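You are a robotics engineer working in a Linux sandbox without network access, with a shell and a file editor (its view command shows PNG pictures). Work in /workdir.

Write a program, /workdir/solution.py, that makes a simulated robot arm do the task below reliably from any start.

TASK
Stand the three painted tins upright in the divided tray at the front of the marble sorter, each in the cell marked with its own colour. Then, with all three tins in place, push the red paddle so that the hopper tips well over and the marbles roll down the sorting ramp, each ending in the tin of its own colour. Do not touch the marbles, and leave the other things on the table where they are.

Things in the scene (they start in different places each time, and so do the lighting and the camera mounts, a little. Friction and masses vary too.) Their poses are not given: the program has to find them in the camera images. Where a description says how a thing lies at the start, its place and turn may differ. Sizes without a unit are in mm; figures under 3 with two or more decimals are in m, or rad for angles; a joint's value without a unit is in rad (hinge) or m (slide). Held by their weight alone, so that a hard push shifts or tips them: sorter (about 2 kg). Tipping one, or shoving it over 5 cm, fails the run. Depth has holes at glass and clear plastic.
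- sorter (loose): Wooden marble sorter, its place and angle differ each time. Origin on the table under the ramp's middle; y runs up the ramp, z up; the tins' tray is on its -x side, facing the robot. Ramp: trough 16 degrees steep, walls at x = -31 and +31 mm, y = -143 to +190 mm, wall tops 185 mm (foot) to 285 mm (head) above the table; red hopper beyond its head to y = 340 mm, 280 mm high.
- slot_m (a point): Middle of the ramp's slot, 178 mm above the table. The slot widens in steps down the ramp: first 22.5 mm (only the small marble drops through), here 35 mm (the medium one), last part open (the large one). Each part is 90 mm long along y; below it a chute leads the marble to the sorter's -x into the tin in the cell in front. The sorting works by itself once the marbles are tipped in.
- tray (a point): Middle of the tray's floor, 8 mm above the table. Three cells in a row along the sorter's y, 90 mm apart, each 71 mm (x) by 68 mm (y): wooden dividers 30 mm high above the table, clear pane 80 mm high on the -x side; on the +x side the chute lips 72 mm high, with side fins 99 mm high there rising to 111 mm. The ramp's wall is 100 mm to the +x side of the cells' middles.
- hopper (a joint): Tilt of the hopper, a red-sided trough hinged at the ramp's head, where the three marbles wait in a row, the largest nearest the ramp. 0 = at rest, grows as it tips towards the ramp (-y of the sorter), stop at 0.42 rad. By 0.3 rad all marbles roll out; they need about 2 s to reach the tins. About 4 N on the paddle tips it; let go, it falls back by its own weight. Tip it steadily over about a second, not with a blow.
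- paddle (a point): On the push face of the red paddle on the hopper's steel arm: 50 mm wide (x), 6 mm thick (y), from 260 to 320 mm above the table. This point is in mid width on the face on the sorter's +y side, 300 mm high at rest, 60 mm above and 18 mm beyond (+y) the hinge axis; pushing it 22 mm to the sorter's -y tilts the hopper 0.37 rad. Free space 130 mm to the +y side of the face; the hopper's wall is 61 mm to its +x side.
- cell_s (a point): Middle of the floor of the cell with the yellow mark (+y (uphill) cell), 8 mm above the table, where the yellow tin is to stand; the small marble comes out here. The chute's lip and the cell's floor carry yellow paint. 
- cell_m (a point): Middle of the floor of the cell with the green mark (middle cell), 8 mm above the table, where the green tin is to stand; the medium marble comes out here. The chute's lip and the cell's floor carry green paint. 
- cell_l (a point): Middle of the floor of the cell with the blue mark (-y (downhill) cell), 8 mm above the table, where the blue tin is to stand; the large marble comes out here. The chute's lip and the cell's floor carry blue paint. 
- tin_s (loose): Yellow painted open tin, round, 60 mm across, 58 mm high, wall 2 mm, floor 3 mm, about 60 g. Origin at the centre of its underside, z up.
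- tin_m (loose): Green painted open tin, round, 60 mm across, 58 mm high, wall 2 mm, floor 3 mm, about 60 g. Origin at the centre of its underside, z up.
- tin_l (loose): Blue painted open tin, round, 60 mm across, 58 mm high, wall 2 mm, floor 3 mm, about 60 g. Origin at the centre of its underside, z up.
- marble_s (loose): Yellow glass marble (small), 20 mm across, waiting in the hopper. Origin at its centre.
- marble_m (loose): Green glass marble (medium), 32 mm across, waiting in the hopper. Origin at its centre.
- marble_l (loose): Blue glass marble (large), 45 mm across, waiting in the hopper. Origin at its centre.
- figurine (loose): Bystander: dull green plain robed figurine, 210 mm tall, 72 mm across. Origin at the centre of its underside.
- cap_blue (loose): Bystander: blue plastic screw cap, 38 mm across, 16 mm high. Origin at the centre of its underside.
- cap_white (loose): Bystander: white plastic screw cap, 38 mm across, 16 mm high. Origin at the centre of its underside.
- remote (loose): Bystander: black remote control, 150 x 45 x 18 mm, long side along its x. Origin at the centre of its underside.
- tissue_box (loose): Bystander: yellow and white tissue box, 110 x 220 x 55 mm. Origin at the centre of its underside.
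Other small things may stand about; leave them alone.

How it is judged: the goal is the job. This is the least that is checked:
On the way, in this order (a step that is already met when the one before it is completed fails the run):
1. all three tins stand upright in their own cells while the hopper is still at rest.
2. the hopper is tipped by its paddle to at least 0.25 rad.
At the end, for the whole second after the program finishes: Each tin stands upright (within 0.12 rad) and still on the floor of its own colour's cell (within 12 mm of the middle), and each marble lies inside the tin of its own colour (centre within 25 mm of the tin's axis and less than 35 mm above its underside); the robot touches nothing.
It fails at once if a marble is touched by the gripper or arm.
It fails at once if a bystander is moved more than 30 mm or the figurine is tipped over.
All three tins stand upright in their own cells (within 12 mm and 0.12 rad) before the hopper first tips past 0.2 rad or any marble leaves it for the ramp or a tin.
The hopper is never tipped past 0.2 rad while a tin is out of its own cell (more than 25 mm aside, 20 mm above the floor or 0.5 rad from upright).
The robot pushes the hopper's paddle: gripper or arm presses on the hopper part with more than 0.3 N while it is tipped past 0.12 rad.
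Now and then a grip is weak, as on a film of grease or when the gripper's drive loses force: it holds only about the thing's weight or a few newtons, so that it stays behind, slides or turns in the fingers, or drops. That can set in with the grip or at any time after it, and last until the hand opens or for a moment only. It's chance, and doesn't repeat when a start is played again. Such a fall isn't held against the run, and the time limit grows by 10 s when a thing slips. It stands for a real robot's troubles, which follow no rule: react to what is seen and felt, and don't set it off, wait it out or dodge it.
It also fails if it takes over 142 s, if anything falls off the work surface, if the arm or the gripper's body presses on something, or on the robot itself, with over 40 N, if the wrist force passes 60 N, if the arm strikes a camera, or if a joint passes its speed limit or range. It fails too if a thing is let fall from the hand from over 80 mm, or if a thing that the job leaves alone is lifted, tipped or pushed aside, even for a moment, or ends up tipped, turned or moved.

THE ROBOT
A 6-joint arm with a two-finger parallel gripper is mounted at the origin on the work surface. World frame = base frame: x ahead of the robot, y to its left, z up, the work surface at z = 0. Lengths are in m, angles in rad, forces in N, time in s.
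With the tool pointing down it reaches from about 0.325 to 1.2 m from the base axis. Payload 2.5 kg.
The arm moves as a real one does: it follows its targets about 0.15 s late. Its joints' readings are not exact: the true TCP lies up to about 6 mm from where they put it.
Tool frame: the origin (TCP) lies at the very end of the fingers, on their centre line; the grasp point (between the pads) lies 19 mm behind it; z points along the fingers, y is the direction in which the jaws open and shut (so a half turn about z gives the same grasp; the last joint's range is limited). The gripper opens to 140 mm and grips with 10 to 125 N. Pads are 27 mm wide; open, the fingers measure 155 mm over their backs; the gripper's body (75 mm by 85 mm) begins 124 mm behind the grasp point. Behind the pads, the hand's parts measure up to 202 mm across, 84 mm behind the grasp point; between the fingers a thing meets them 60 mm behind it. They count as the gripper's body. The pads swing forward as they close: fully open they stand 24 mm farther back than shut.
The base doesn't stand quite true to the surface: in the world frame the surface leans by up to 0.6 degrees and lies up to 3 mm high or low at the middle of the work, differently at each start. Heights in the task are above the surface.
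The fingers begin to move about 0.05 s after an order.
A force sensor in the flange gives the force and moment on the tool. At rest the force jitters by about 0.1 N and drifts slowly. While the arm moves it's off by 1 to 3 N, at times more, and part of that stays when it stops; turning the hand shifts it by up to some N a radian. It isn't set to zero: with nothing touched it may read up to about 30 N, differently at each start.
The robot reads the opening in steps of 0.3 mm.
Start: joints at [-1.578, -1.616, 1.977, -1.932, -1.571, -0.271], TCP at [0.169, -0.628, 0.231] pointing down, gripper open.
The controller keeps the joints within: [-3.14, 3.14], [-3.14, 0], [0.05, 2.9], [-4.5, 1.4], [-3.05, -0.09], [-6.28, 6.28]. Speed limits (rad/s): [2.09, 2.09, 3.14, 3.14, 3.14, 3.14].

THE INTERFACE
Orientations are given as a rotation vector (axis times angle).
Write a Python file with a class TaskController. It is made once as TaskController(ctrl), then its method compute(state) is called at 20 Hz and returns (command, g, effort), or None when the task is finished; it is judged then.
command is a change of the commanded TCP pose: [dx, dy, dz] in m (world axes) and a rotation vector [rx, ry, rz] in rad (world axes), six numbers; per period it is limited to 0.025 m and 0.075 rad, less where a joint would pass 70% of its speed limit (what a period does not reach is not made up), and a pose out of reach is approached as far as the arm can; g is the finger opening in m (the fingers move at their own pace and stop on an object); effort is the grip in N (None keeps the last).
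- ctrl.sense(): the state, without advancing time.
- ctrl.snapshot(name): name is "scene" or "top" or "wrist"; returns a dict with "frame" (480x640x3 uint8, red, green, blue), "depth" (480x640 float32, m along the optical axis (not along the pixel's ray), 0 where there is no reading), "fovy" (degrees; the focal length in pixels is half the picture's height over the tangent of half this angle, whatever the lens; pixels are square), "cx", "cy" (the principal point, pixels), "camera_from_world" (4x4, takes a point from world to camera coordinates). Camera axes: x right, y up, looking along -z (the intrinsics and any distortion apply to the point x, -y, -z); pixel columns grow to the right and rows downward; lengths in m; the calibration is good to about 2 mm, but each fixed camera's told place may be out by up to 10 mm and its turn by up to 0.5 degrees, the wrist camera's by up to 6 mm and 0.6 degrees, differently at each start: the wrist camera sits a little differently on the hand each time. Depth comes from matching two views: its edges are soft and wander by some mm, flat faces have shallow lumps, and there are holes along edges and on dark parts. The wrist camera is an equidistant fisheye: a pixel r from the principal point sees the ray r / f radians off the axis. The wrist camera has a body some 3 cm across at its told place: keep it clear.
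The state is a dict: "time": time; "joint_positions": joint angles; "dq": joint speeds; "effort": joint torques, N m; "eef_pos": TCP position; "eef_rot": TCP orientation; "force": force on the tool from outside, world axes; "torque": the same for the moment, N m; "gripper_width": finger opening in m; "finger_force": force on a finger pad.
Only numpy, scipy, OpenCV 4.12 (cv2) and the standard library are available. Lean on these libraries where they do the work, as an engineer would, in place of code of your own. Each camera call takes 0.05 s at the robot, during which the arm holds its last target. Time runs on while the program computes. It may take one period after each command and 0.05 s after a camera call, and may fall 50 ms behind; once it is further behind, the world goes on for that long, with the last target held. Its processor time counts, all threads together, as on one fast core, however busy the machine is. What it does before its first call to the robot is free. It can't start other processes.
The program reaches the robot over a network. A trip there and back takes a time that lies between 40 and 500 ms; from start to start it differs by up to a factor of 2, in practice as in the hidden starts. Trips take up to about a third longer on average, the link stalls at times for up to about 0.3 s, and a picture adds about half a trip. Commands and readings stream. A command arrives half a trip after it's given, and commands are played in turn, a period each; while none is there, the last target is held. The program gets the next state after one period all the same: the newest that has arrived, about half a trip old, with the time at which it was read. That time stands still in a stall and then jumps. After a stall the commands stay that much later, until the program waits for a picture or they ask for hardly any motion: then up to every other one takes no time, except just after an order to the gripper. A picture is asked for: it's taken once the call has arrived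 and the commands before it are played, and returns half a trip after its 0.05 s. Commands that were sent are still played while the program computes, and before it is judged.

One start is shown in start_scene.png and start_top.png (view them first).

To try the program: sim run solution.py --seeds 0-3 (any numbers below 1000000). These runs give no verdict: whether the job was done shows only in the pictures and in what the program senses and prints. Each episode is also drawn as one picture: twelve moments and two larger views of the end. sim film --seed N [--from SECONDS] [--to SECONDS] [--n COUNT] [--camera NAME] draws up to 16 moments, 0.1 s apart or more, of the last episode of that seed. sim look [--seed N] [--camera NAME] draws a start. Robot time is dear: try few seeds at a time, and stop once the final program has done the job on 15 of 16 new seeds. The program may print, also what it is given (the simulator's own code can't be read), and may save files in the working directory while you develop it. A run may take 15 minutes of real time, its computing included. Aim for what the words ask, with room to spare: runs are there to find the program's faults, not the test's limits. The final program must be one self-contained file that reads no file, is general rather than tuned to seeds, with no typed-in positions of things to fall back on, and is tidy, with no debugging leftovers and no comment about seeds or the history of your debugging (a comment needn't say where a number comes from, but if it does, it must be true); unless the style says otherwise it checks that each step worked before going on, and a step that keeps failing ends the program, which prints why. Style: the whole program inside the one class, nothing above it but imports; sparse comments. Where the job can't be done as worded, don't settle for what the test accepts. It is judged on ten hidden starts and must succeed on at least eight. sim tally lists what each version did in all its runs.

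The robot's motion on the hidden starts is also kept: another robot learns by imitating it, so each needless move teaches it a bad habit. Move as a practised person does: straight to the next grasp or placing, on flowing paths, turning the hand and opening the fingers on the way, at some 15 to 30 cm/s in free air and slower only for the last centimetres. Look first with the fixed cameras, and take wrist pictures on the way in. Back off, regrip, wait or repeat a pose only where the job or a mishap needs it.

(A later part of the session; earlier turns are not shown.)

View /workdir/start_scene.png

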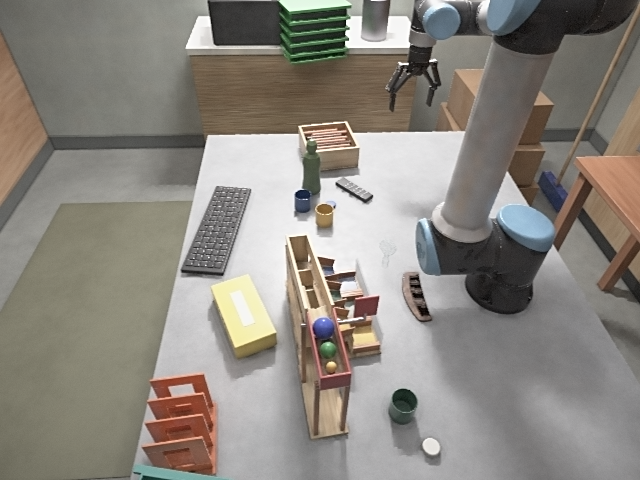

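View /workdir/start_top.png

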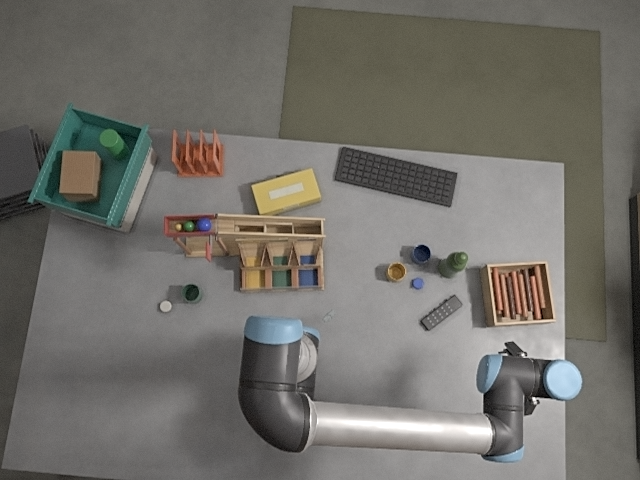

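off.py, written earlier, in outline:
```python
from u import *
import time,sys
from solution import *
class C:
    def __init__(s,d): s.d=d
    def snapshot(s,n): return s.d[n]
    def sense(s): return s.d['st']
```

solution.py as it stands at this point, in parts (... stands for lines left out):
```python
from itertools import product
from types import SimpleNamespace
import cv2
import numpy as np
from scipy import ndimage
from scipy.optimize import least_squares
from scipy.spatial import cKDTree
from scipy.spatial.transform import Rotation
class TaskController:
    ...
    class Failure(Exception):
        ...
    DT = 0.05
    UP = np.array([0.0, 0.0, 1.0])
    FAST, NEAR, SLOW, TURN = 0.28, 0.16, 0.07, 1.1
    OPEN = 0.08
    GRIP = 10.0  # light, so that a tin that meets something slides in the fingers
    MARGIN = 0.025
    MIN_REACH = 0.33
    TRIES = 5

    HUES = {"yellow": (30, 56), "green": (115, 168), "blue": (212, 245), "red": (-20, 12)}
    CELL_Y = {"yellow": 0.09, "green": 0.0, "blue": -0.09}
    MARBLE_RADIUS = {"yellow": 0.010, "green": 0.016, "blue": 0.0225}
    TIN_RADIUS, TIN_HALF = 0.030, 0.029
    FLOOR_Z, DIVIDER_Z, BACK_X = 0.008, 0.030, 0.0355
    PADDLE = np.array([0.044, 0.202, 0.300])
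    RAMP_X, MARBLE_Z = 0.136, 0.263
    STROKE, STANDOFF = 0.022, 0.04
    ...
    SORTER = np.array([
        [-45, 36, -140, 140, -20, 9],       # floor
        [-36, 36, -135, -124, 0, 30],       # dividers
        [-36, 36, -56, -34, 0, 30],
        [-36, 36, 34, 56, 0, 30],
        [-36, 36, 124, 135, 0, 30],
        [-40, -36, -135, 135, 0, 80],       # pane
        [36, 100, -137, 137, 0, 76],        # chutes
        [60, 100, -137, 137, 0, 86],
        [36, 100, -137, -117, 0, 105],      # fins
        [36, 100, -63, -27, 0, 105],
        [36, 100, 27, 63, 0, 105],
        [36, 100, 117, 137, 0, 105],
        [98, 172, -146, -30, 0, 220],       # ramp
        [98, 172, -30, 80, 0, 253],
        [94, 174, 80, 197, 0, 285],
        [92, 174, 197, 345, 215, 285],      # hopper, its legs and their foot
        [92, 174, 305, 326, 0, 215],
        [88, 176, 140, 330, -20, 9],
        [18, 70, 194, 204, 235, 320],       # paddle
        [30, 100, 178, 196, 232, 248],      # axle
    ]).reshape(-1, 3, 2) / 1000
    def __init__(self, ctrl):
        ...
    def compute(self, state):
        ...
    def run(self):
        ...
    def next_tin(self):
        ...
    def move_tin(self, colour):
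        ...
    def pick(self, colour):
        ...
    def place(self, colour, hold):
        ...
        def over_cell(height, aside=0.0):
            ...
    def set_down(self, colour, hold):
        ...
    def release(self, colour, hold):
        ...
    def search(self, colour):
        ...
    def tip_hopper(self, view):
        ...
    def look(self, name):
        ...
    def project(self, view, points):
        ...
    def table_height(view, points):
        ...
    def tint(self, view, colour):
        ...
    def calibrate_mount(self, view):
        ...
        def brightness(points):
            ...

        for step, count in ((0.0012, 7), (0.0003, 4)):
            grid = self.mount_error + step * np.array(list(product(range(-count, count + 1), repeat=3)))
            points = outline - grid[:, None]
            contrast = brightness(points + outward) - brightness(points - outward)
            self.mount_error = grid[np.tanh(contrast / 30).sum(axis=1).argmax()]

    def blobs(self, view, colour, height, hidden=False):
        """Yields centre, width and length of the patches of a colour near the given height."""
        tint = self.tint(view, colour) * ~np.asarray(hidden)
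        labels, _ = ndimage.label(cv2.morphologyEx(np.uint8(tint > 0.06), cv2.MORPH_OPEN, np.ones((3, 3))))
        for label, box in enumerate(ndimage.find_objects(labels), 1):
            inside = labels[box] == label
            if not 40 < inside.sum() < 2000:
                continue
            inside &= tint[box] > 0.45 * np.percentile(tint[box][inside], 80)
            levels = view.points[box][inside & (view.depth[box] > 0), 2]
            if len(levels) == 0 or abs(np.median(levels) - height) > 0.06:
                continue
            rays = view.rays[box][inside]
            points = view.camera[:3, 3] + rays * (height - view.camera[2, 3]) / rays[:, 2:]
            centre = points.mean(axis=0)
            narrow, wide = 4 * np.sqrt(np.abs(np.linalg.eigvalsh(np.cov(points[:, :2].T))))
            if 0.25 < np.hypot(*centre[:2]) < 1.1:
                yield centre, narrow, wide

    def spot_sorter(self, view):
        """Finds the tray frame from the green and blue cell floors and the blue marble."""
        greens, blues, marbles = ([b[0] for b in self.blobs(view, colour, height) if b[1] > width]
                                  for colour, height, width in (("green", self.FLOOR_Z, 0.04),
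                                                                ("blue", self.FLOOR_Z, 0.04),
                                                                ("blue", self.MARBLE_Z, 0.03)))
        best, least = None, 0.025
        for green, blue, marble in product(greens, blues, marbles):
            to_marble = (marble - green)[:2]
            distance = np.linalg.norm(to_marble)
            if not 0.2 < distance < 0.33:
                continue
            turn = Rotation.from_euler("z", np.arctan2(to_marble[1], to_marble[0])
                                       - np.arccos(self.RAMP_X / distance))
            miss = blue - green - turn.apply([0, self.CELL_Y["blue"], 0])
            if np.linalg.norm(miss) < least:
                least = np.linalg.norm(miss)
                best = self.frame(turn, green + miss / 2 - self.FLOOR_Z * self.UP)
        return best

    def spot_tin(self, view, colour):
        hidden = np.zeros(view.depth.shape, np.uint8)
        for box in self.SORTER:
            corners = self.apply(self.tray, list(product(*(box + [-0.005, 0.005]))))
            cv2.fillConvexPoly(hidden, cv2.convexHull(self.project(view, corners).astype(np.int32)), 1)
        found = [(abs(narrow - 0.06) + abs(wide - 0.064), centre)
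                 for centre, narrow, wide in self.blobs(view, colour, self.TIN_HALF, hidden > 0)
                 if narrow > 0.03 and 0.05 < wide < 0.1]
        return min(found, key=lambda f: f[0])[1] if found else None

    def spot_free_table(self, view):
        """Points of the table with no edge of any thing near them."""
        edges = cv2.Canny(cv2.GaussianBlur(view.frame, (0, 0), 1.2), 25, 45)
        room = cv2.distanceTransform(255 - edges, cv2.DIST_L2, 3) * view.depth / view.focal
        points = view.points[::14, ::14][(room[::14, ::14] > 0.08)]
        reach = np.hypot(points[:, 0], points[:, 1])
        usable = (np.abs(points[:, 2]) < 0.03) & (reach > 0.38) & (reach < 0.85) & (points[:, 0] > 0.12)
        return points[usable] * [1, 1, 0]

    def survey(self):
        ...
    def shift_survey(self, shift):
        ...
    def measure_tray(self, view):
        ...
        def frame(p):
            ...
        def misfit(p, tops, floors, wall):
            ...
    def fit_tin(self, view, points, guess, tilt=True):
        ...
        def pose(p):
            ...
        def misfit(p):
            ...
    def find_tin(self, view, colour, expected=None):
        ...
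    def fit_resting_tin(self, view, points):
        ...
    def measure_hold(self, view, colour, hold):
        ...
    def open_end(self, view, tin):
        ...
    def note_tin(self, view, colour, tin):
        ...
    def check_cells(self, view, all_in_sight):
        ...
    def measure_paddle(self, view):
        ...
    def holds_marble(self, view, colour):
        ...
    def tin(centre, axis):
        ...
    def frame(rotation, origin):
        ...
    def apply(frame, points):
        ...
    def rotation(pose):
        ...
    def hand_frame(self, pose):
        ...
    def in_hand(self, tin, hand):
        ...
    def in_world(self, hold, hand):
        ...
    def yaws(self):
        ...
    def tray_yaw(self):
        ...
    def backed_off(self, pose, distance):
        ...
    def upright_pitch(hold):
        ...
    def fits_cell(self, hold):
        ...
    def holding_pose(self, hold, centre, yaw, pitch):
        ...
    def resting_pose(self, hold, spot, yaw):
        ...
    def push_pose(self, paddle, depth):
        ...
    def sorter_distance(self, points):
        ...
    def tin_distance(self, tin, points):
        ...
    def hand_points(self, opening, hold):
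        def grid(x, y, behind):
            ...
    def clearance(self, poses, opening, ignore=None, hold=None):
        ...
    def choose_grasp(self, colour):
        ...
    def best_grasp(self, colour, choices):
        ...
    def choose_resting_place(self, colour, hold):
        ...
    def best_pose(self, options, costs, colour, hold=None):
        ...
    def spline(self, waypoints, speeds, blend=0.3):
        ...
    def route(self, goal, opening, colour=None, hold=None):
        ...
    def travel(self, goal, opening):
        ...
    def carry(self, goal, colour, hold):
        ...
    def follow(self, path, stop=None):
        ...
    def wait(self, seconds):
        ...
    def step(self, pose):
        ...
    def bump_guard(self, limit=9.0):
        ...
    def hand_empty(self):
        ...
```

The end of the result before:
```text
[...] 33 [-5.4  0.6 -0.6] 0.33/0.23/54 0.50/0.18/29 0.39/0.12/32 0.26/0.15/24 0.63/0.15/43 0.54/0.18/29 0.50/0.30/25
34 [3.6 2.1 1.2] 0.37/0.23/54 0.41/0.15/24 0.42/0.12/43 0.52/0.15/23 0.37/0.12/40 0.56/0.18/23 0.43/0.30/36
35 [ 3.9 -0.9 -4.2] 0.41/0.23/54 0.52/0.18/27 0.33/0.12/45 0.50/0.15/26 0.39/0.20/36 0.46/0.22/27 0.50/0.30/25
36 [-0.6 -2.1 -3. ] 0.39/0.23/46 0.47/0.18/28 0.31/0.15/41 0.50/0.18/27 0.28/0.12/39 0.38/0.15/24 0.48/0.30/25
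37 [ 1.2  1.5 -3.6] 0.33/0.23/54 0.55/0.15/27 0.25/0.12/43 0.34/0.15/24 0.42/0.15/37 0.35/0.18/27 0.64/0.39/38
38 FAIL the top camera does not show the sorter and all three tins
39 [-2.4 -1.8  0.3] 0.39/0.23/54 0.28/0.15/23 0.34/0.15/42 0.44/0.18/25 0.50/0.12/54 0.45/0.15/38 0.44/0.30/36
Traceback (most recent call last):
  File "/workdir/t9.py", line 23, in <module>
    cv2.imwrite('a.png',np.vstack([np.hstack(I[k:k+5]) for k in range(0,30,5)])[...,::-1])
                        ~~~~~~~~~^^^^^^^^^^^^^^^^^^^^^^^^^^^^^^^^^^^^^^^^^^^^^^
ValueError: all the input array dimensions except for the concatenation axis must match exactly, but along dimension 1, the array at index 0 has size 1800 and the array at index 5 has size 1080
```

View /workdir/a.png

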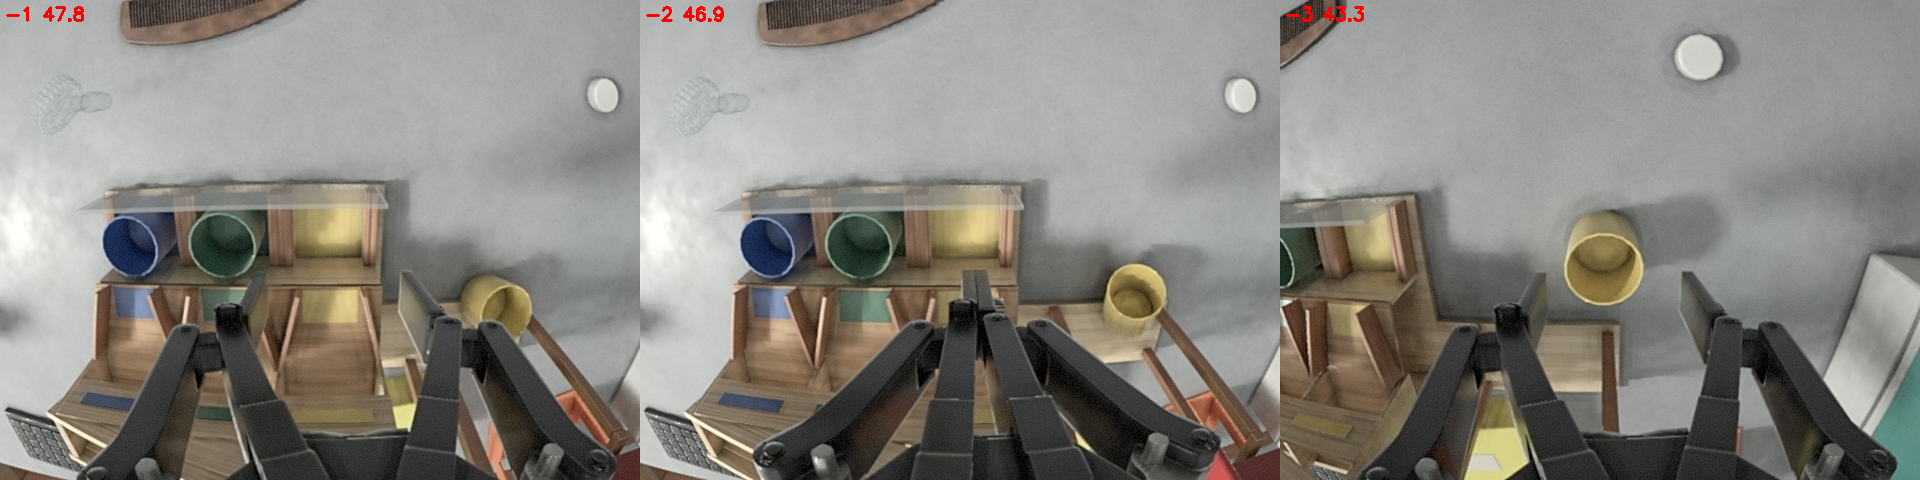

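```bash
cd /workdir; cat > t10.py <<'E'
from off import *
np.set_printoptions(precision=3,suppress=True,linewidth=200);ims=[]
for i in (15,16,25,30,38):
    d=load(i);c=TaskController(C(d));v=c.look('top');c.tray=c.spot_sorter(v);print(i,c.tray is not None and [c.spot_tin(v,k) is not None for k in c.CELL_Y])
    for k,h in(('green',.008),('blue',.008),('blue',.263),('yellow',.03)): print('  ',k,[(b[0][:2].round(2).tolist(),round(b[1]*1000),round(b[2]*1000)) for b in c.blobs(v,k,h)])
    t=np.uint8(np.dstack([c.tint(v,k) for k in('blue','green','yellow')]).clip(0,.5)*510)
    ims.append(np.hstack([v.frame[170:350,130:490,::-1],t[170:350,130:490]]))
cv2.imwrite('a.png',cv2.resize(np.vstack(ims),None,fx=2,fy=2))
E
python3 t10.py
```

View /workdir/a.png

```text
15 False
   green [([0.47, -0.01], 55, 56), ([0.39, 0.33], 59, 71)]
   blue [([0.47, -0.11], 58, 62), ([0.47, -0.39], 44, 44), ([0.35, -0.38], 62, 65)]
   blue [([0.6, 0.21], 30, 40)]
   yellow [([0.49, 0.08], 75, 134), ([0.51, -0.02], 31, 80), ([0.45, -0.27], 66, 72)]
16 False
   green [([0.46, -0.07], 52, 54), ([0.32, 0.31], 55, 60)]
   blue [([0.46, -0.16], 61, 63), ([0.42, -0.37], 43, 45), ([0.34, -0.41], 59, 64)]
   blue [([0.6, 0.15], 30, 45)]
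   yellow [([0.68, -0.12], 13, 80), ([0.61, -0.28], 67, 78), ([0.59, 0.2], 48, 70), ([0.6, 0.08], 31, 49), ([0.49, 0.02], 68, 128), ([0.5, -0.08], 22, 69), ([0.36, -0.65], 28, 55)]
25 False
   green [([0.48, -0.33], 60, 73), ([0.47, -0.09], 51, 55)]
   blue [([0.53, -0.18], 22, 41), ([0.47, -0.18], 59, 62), ([0.4, -0.4], 57, 144)]
   blue [([0.61, 0.13], 30, 42)]
   yellow [([0.59, 0.19], 68, 82), ([0.5, 0.0], 69, 126), ([0.51, -0.09], 29, 75), ([0.39, 0.37], 65, 76)]
30 False
   green [([0.5, -0.21], 58, 63), ([0.51, 0.0], 46, 50)]
   blue [([0.59, -0.35], 58, 72), ([0.58, -0.09], 26, 43), ([0.52, -0.09], 56, 61), ([0.48, -0.43], 42, 44)]
   blue [([0.63, 0.23], 27, 41)]
   yellow [([0.62, 0.29], 54, 84), ([0.53, 0.09], 65, 129), ([0.55, 0.0], 30, 71), ([0.46, -0.62], 36, 179), ([0.4, 0.18], 63, 74)]
38 False
   green [([0.54, -0.11], 34, 37), ([0.36, 0.31], 60, 65)]
   blue [([0.56, -0.2], 56, 62), ([0.48, -0.42], 44, 46), ([0.46, -0.24], 63, 70)]
   blue [([0.67, 0.11], 32, 40)]
   yellow [([0.66, 0.17], 92, 101), ([0.6, -0.24], 43, 62), ([0.47, -0.69], 291, 345), ([0.36, -0.42], 62, 66)]
```

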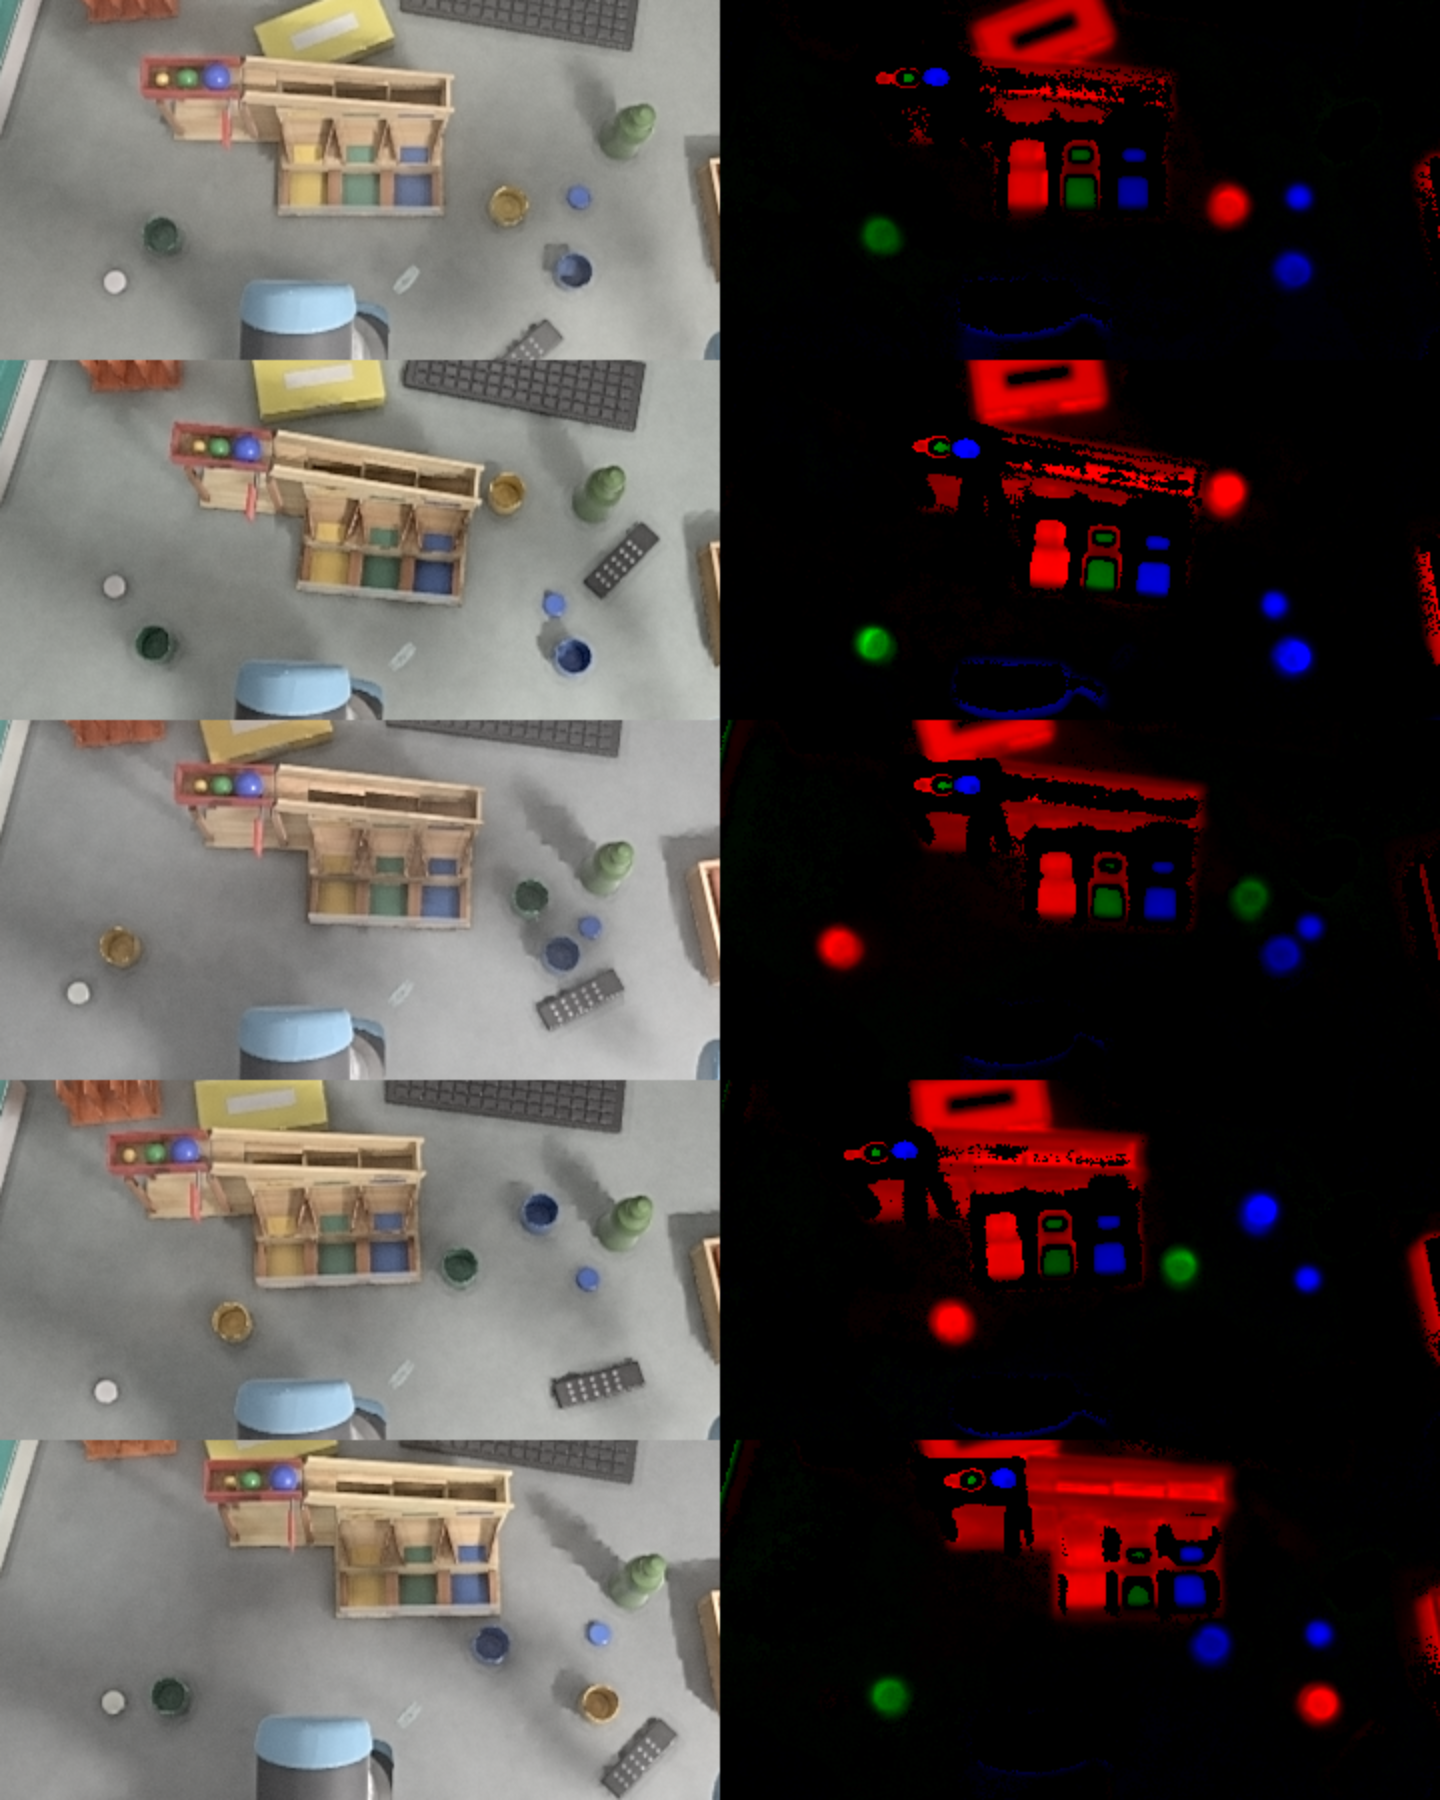

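```bash
cd /workdir; python3 - <<'E'
s=open('solution.py').read()
def rep(a,b):
    global s
    assert s.count(a)==1,a
    s=s.replace(a,b)
def sub(a,b,new):
    global s
    i=s.index(a);j=s.index(b,i);s=s[:i]+new+s[j:]
sub("    def blobs(","    def spot_free_table",'''    def blobs(self, view, colour, height, hidden=False):
        """Yields the patches of a colour near a height: centre, width, and how far they spill beyond it."""
        tint = self.tint(view, colour) * ~np.asarray(hidden)
        smooth = cv2.GaussianBlur(tint, (0, 0), 3)
        peaks = (smooth == cv2.dilate(smooth, np.ones((13, 13)))) & (smooth > 0.035)
        rows, cols = np.mgrid[-24:25, -24:25]
        for v, u in np.argwhere(peaks[24:-24, 24:-24]):
            window = np.s_[v:v + 49, u:u + 49]
            patch = cv2.blur(tint[window], (3, 3)) > 0.5 * smooth[window][24, 24]
            inset = cv2.distanceTransform(np.uint8(patch), cv2.DIST_L2, 5) * (np.hypot(rows, cols) < 7)
            middle, radius = inset.argmax(), inset.max()
            out = np.hypot(rows - rows.flat[middle], cols - cols.flat[middle]) - radius
            inside = patch & (out < 2)
            levels = view.points[window][inside & (view.depth[window] > 0), 2]
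            if not 2 < radius < 16 or len(levels) == 0 or abs(np.median(levels) - height) > 0.05:
                continue
            ray = view.rays[window][inside].mean(axis=0)
            distance = (height - view.camera[2, 3]) / ray[2]
            centre = view.camera[:3, 3] + distance * ray
            if 0.25 < np.hypot(*centre[:2]) < 1.1:
                yield SimpleNamespace(centre=centre, width=2 * radius * distance / view.focal,
                                      spill=patch[(out > 3) & (out < 7)].mean())

    def spot_sorter(self, view):
        """Finds the tray frame from the green and blue cell floors and the blue marble."""
        best, least = None, np.inf
        for green, blue, marble in product(self.blobs(view, "green", self.FLOOR_Z),
                                           self.blobs(view, "blue", self.FLOOR_Z),
                                           self.blobs(view, "blue", self.MARBLE_Z)):
            to_marble = (marble.centre - green.centre)[:2]
            distance = np.linalg.norm(to_marble)
            if not 0.2 < distance < 0.33:
                continue
            turn = Rotation.from_euler("z", np.arctan2(to_marble[1], to_marble[0])
                                       - np.arccos(self.RAMP_X / distance))
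            miss = blue.centre - green.centre - turn.apply([0, self.CELL_Y["blue"], 0])
            misfit = np.linalg.norm(miss) + abs(green.width - 0.055) + abs(blue.width - 0.055)
            if np.linalg.norm(miss) < 0.025 and misfit < least:
                least = misfit
                best = self.frame(turn, green.centre + miss / 2 - self.FLOOR_Z * self.UP)
        return best

    def spot_tin(self, view, colour):
        hidden = np.zeros(view.depth.shape, np.uint8)
        for box in self.SORTER:
            corners = self.apply(self.tray, list(product(*(box + [-0.005, 0.005]))))
            cv2.fillConvexPoly(hidden, cv2.convexHull(self.project(view, corners).astype(np.int32)), 1)
        found = [b for b in self.blobs(view, colour, self.TIN_HALF, hidden > 0)
                 if 0.035 < b.width < 0.085 and b.spill < 0.4]
        if not found:
            return None
        return min(found, key=lambda b: abs(b.width - 2 * self.TIN_RADIUS) + 0.1 * b.spill).centre

''')
rep('"green": (115, 168)','"green": (105, 172)')
open('solution.py','w').write(s)
E
cat > t11.py <<'E'
from off import *
ims=[]
for i in range(int(sys.argv[1]),int(sys.argv[2])):
    d=load(i);c=TaskController(C(d));v=c.look('top');c.tray=c.spot_sorter(v)
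    if c.tray is None: print(i,'NO SORTER');continue
    o=[];ob=c.blobs;got=[]
    def bl(*a):
        r=list(ob(*a));got[:]=r;return r
    c.blobs=bl;f=v.frame.copy()
    H=lambda p:np.median(v.hsv[tuple(np.s_[x-3:x+4] for x in c.project(v,p).astype(int)[::-1])].reshape(-1,3),0)
    for k,col in zip(c.CELL_Y,((255,255,0),(0,255,0),(0,128,255))):
        p=c.spot_tin(v,k)
        g=sorted([(abs(b.width-.06)+.1*b.spill,b.width*1000,b.spill) for b in got if .03<b.width<.09 and b.spill<.5 ])[:2]
        o.append('h%3.0f s%.2f '%tuple(H(p)[:2])+' '.join('%.0f/%.2f'%x[1:] for x in g).ljust(16))
        cv2.circle(f,tuple(c.project(v,p).astype(int)),13,col)
    print('%2d'%i,'|'.join(o),'cells h%.0f s%.2f h%.0f s%.2f'%(*H(c.apply(c.tray,[0,0,.008]))[:2],*H(c.apply(c.tray,[0,-.09,.008]))[:2]))
    for b in c.SORTER[[0,-2]]: cv2.polylines(f,[cv2.convexHull(c.project(v,c.apply(c.tray,list(product(*b)))).astype(np.int32))],True,(0,255,255))
    ims.append(f[170:350,130:490])
ims+=[0*ims[0]]*(-len(ims)%5)
cv2.imwrite('a.png',np.vstack([np.hstack(ims[k:k+5]) for k in range(0,len(ims),5)])[...,::-1])
E
python3 t11.py 0 40
```

View /workdir/a.png

```text
 0 h 39 s0.57 57/0.00 56/0.16 |h141 s0.24 53/0.00         |h226 s0.46 55/0.00 43/0.00  cells h139 s0.19 h222 s0.41
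 1 h 45 s0.55 60/0.00 35/0.04 |h142 s0.33 52/0.00         |h222 s0.60 54/0.00 44/0.00  cells h137 s0.23 h218 s0.40
 2 h 32 s0.63 56/0.00 60/0.40 |h141 s0.27 52/0.00         |h226 s0.47 52/0.00 44/0.00  cells h143 s0.24 h222 s0.42
 3 h 32 s0.58 57/0.00 39/0.00 |h141 s0.30 55/0.00         |h224 s0.48 54/0.00 41/0.00  cells h138 s0.20 h221 s0.38
 4 h 35 s0.59 53/0.00 61/0.38 |h140 s0.24 54/0.00         |h223 s0.53 55/0.00 41/0.00  cells h137 s0.18 h220 s0.36
 5 h 43 s0.61 58/0.00 64/0.23 |h142 s0.30 54/0.00         |h226 s0.51 51/0.00 40/0.00  cells h137 s0.23 h221 s0.44
 6 h 34 s0.45 59/0.00 56/0.20 |h140 s0.11 60/0.00 30/0.03 |h225 s0.35 57/0.00 41/0.00  cells h137 s0.15 h225 s0.28
 7 h 37 s0.60 58/0.00 69/0.29 |h145 s0.35 48/0.00         |h224 s0.53 54/0.00 39/0.00  cells h142 s0.20 h219 s0.41
Traceback (most recent call last):
  File "/workdir/t11.py", line 14, in <module>
    o.append('h%3.0f s%.2f '%tuple(H(p)[:2])+' '.join('%.0f/%.2f'%x[1:] for x in g).ljust(16))
                                   ~^^^
  File "/workdir/t11.py", line 10, in <lambda>
    H=lambda p:np.median(v.hsv[tuple(np.s_[x-3:x+4] for x in c.project(v,p).astype(int)[::-1])].reshape(-1,3),0)
                                                             ~~~~~~~~~^^^^^
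  File "/workdir/solution.py", line 302, in project
    local = self.apply(np.linalg.inv(view.camera), points) * [1, -1, -1]
            ~~~~~~~~~~^^^^^^^^^^^^^^^^^^^^^^^^^^^^^^^^^^^^
  File "/workdir/solution.py", line 629, in apply
    return np.asarray(points) @ frame[:3, :3].T + frame[:3, 3]
           ~~~~~~~~~~~~~~~~~~~^~~~~~~~~~~~~~~~~
ValueError: matmul: Input operand 0 does not have enough dimensions (has 0, gufunc core with signature (n?,k),(k,m?)->(n?,m?) requires 1)
```

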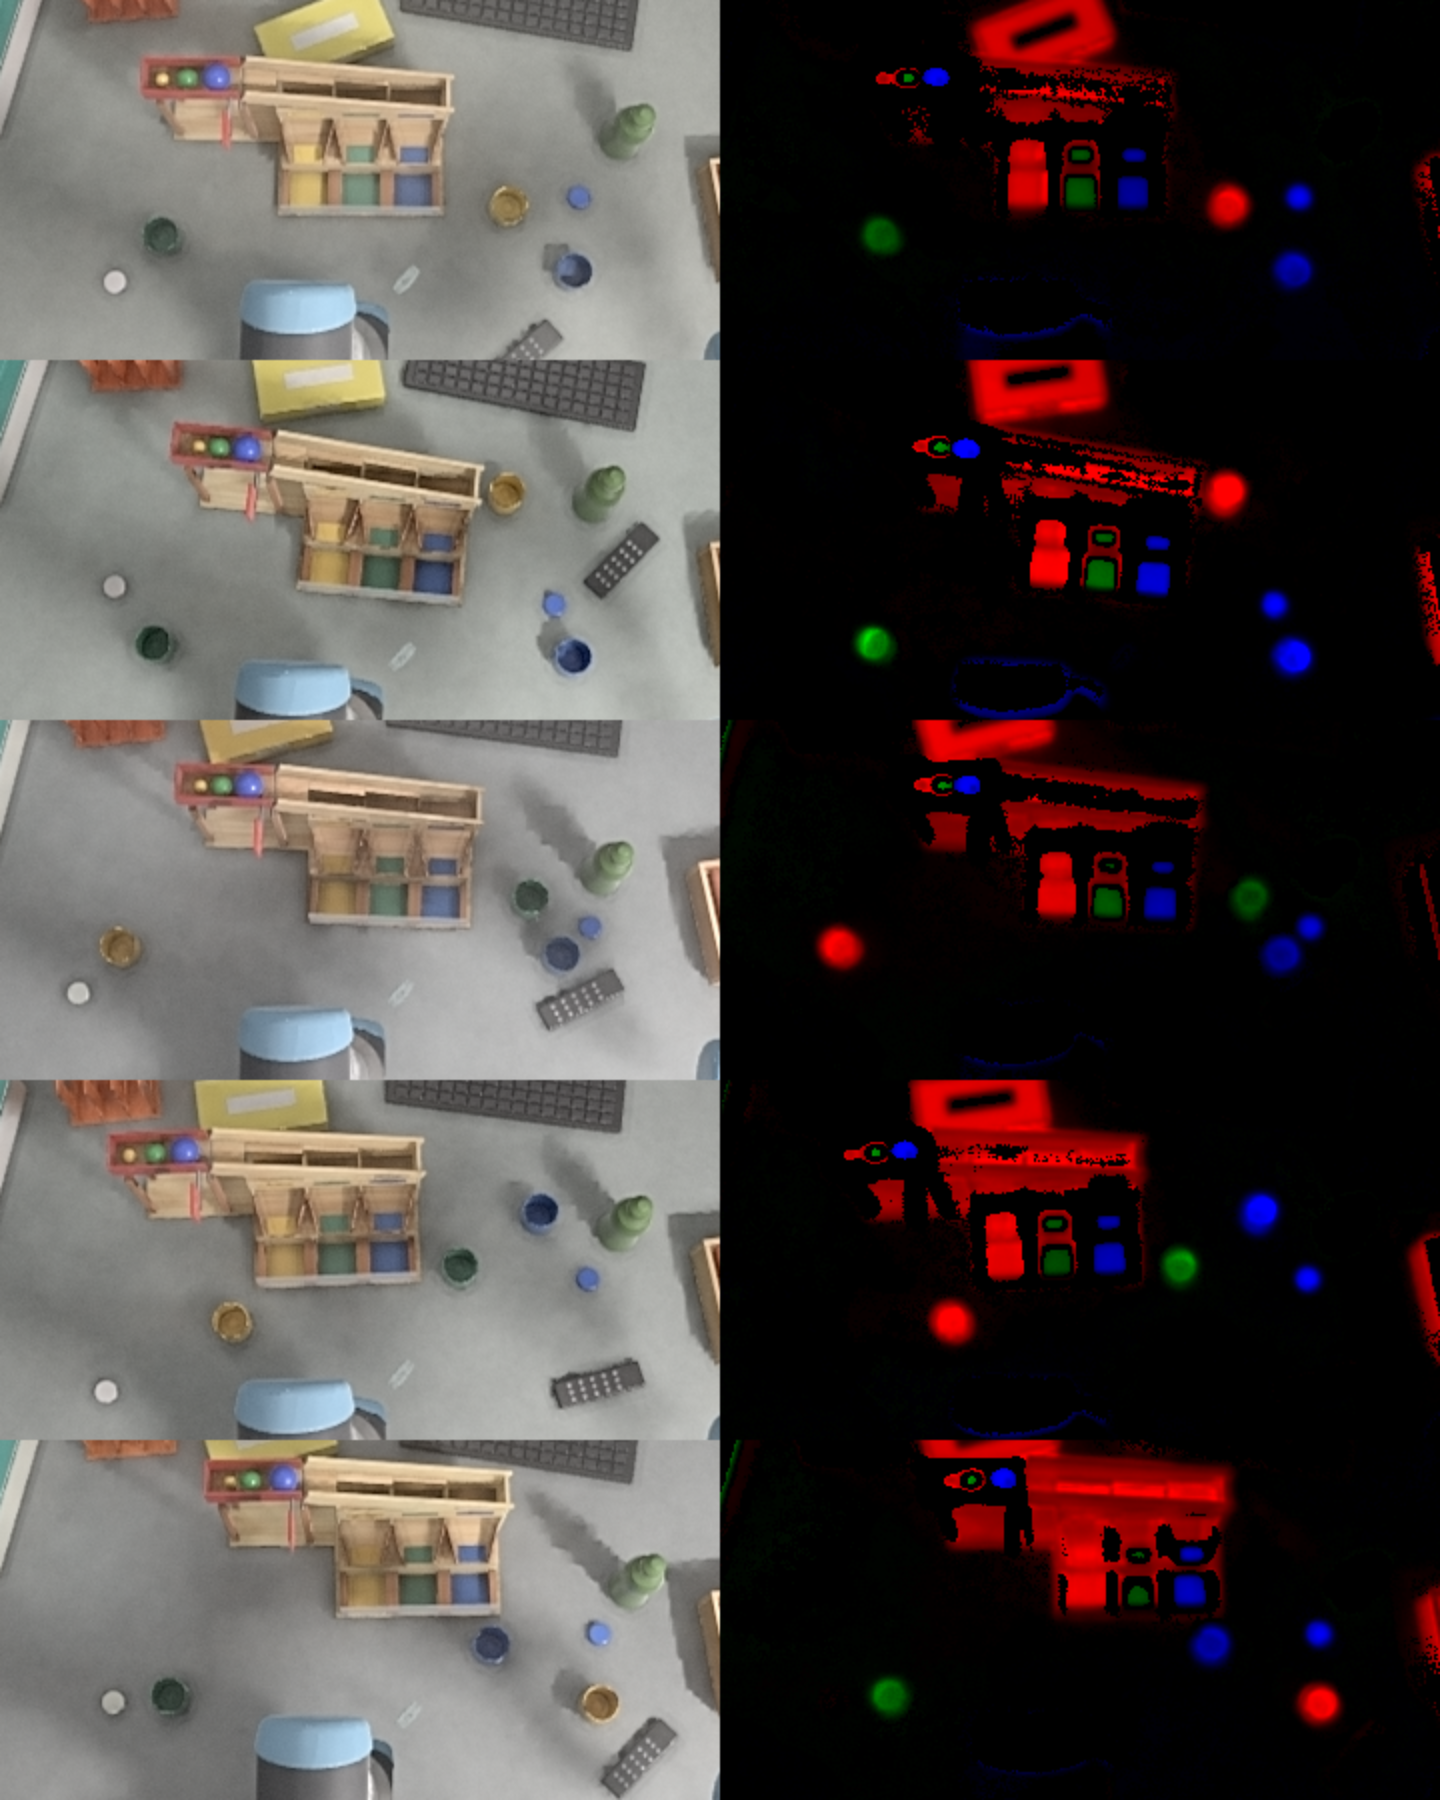

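```bash
cd /workdir; sed -i 's/"yellow": (30, 56)/"yellow": (25, 58)/' solution.py; python3 - <<'E'
from off import *
d=load(8);c=TaskController(C(d));v=c.look('top');c.tray=c.spot_sorter(v)
for k in c.CELL_Y: print(k,c.spot_tin(v,k),[b for b in c.blobs(v,k,.029) if b.centre[1]<-.2 and b.centre[1]>-.5][:5])
np.set_printoptions(linewidth=250)
u,w=c.project(v,np.array([.564,-.398,.03])).astype(int)
print((c.tint(v,'green')[w-12:w+13,u-12:u+13]*100).astype(int));print((v.points[w-12:w+13:2,u-12:u+13:2,2]*1000).astype(int))
E
```

```text
yellow [ 0.38952785 -0.25448286  0.029     ] [namespace(centre=array([ 0.38952785, -0.25448286,  0.029     ]), width=np.float64(0.05690787379737523), spill=np.float64(0.0))]
green None [namespace(centre=array([ 0.57478544, -0.39989609,  0.029     ]), width=np.float64(0.03454891889266501), spill=np.float64(0.10416666666666667))]
blue [0.38727087 0.29621256 0.029     ] [namespace(centre=array([ 0.46472627, -0.39326767,  0.029     ]), width=np.float64(0.042350546083174054), spill=np.float64(0.0))]
[[ 0  0  0  0  0  0  0  0  1  0  0  0  0  0  0  0  0  0  0  0  0  0  0  0  0]
 [ 0  0  0  0  0  0  0  0  1  1  0  1  1  1  1  1  0  0  0  0  0  0  0  0  0]
 [ 0  0  0  0  0  0  0  1  1  1  1  2  2  2  2  2  2  1  0  0  0  0  0  0  0]
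 [ 0  0  0  0  0  0  1  1  1  2  3  4  4  5  4  4  3  2  1  1  0  0  0  0  0]
 [ 0  0  1  1  1  1  1  2  3  5  6  6  7  7  6  6  5  4  3  2  1  1  0  0  0]
 [ 0  0  0  1  1  2  2  4  6  9 14 19 22 20 19 17 14  8  6  3  2  1  0  0  0]
 [ 0  0  1  1  1  2  4  6 10 19 42 72 89 79 72 62 39 22 11  6  4  2  1  0  0]
 [ 0  0  0  1  1  3  6 11 27 44 59 62 74 73 73 62 54 41 28 14  6  3  2  1  0]
 [ 0  1  0  1  2  4  9 20 47 49 49 44 49 59 66 56 45 39 42 31 12  5  2  1  0]
 [ 0  0  1  2  4  6 12 26 45 41 37 38 39 41 51 54 45 42 36 38 16  8  4  2  0]
 [ 0  0  2  4  5  9 14 26 33 32 34 31 30 35 39 43 47 44 36 36 20 10  4  2  0]
 [ 0  0  3  5  8 11 15 22 26 26 26 26 26 30 33 39 39 41 37 36 26 11  5  2  1]
 [ 0  0  4  7  9 12 17 22 23 21 20 20 21 26 29 31 33 32 32 34 26 12  5  2  1]
 [ 0  0  6  9 10 11 14 20 21 20 18 17 18 21 26 27 30 30 32 28 25 13  5  3  1]
 [ 0  0  6 10  9 11 13 18 21 18 15 17 15 18 21 23 26 27 29 27 24 13  7  3  2]
 [ 0  0  6 10 11 12 14 18 19 19 16 16 15 18 20 23 21 26 24 25 19 11  6  4  1]
 [ 0  0  6  8 11 12 15 19 20 19 18 18 17 17 18 19 22 25 24 21 16  8  5  2  3]
 [ 0  0  5  7 11 13 16 19 22 20 19 19 18 17 18 19 19 21 21 17 11  7  4  2  1]
 [ 0  0  3  7 12 14 15 18 20 18 16 17 17 17 16 18 20 21 18 14  9  6  3  3  1]
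 [ 0  0  2  6  8 10 12 14 17 15 14 13 14 15 17 18 18 15 14 10  7  3  2  3  2]
 [ 0  0  1  3  6  8 12 12 14 15 14 13 13 15 15 16 15 13 10  8  4  2  2  2  2]
 [ 0  0  0  0  3  6  9 11 13 13 12 13 14 15 14 14 12  9  9  6  2  2  2  0  2]
 [ 0  0  1  1  3  3  6  9 11 12 12 12 14 12 12 10 10  8  4  4  2  0  2  2  2]
 [ 0  1  1  0  1  3  3  6  6  7  8  8 10  8  8  6  4  4  2  2  0  2  0  2  0]
 [ 0  0  0  1  0  1  1  3  3  5  5  8  6  6  4  4  4  2  0  2  2  0  0  2  0]]
[[   1    8    0    5   12   10   13   12   23   13    2   12    7]
 [   6   -1    7   13   15   38   29   26   21   28    1    0   -2]
 [   9   11   18   17   27   38   32   35 2027   30   24    4   -2]
 [  13   14    8   26   35   25   22   30   36   38   20   14  -14]
 [  10    9   27   25   22   28   23   24   34   31 2027    0   -2]
 [  10   15   14   25   19   14   13   15   17   30 2027    1   -3]
 [   4   12   24   19   14   18    4 2027   29   35   10    3   -4]
 [  10   11   16   26   20    9    9   11   19 2027   21    2   -6]
 [   9   19   18   20   25   10   17   18   18   19 2027   -2   11]
 [   4   16   24   22   22   16   18   15   21    6    7   14    5]
 [   0   16   15   28   34 2027   21   15 2027    2    9    4    6]
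 [  -7   10   16   23   19   23   22   11    9    7    4    0    6]
 [  12    4    2    7   18    7   14   13   11   16   11   11   -2]]
```

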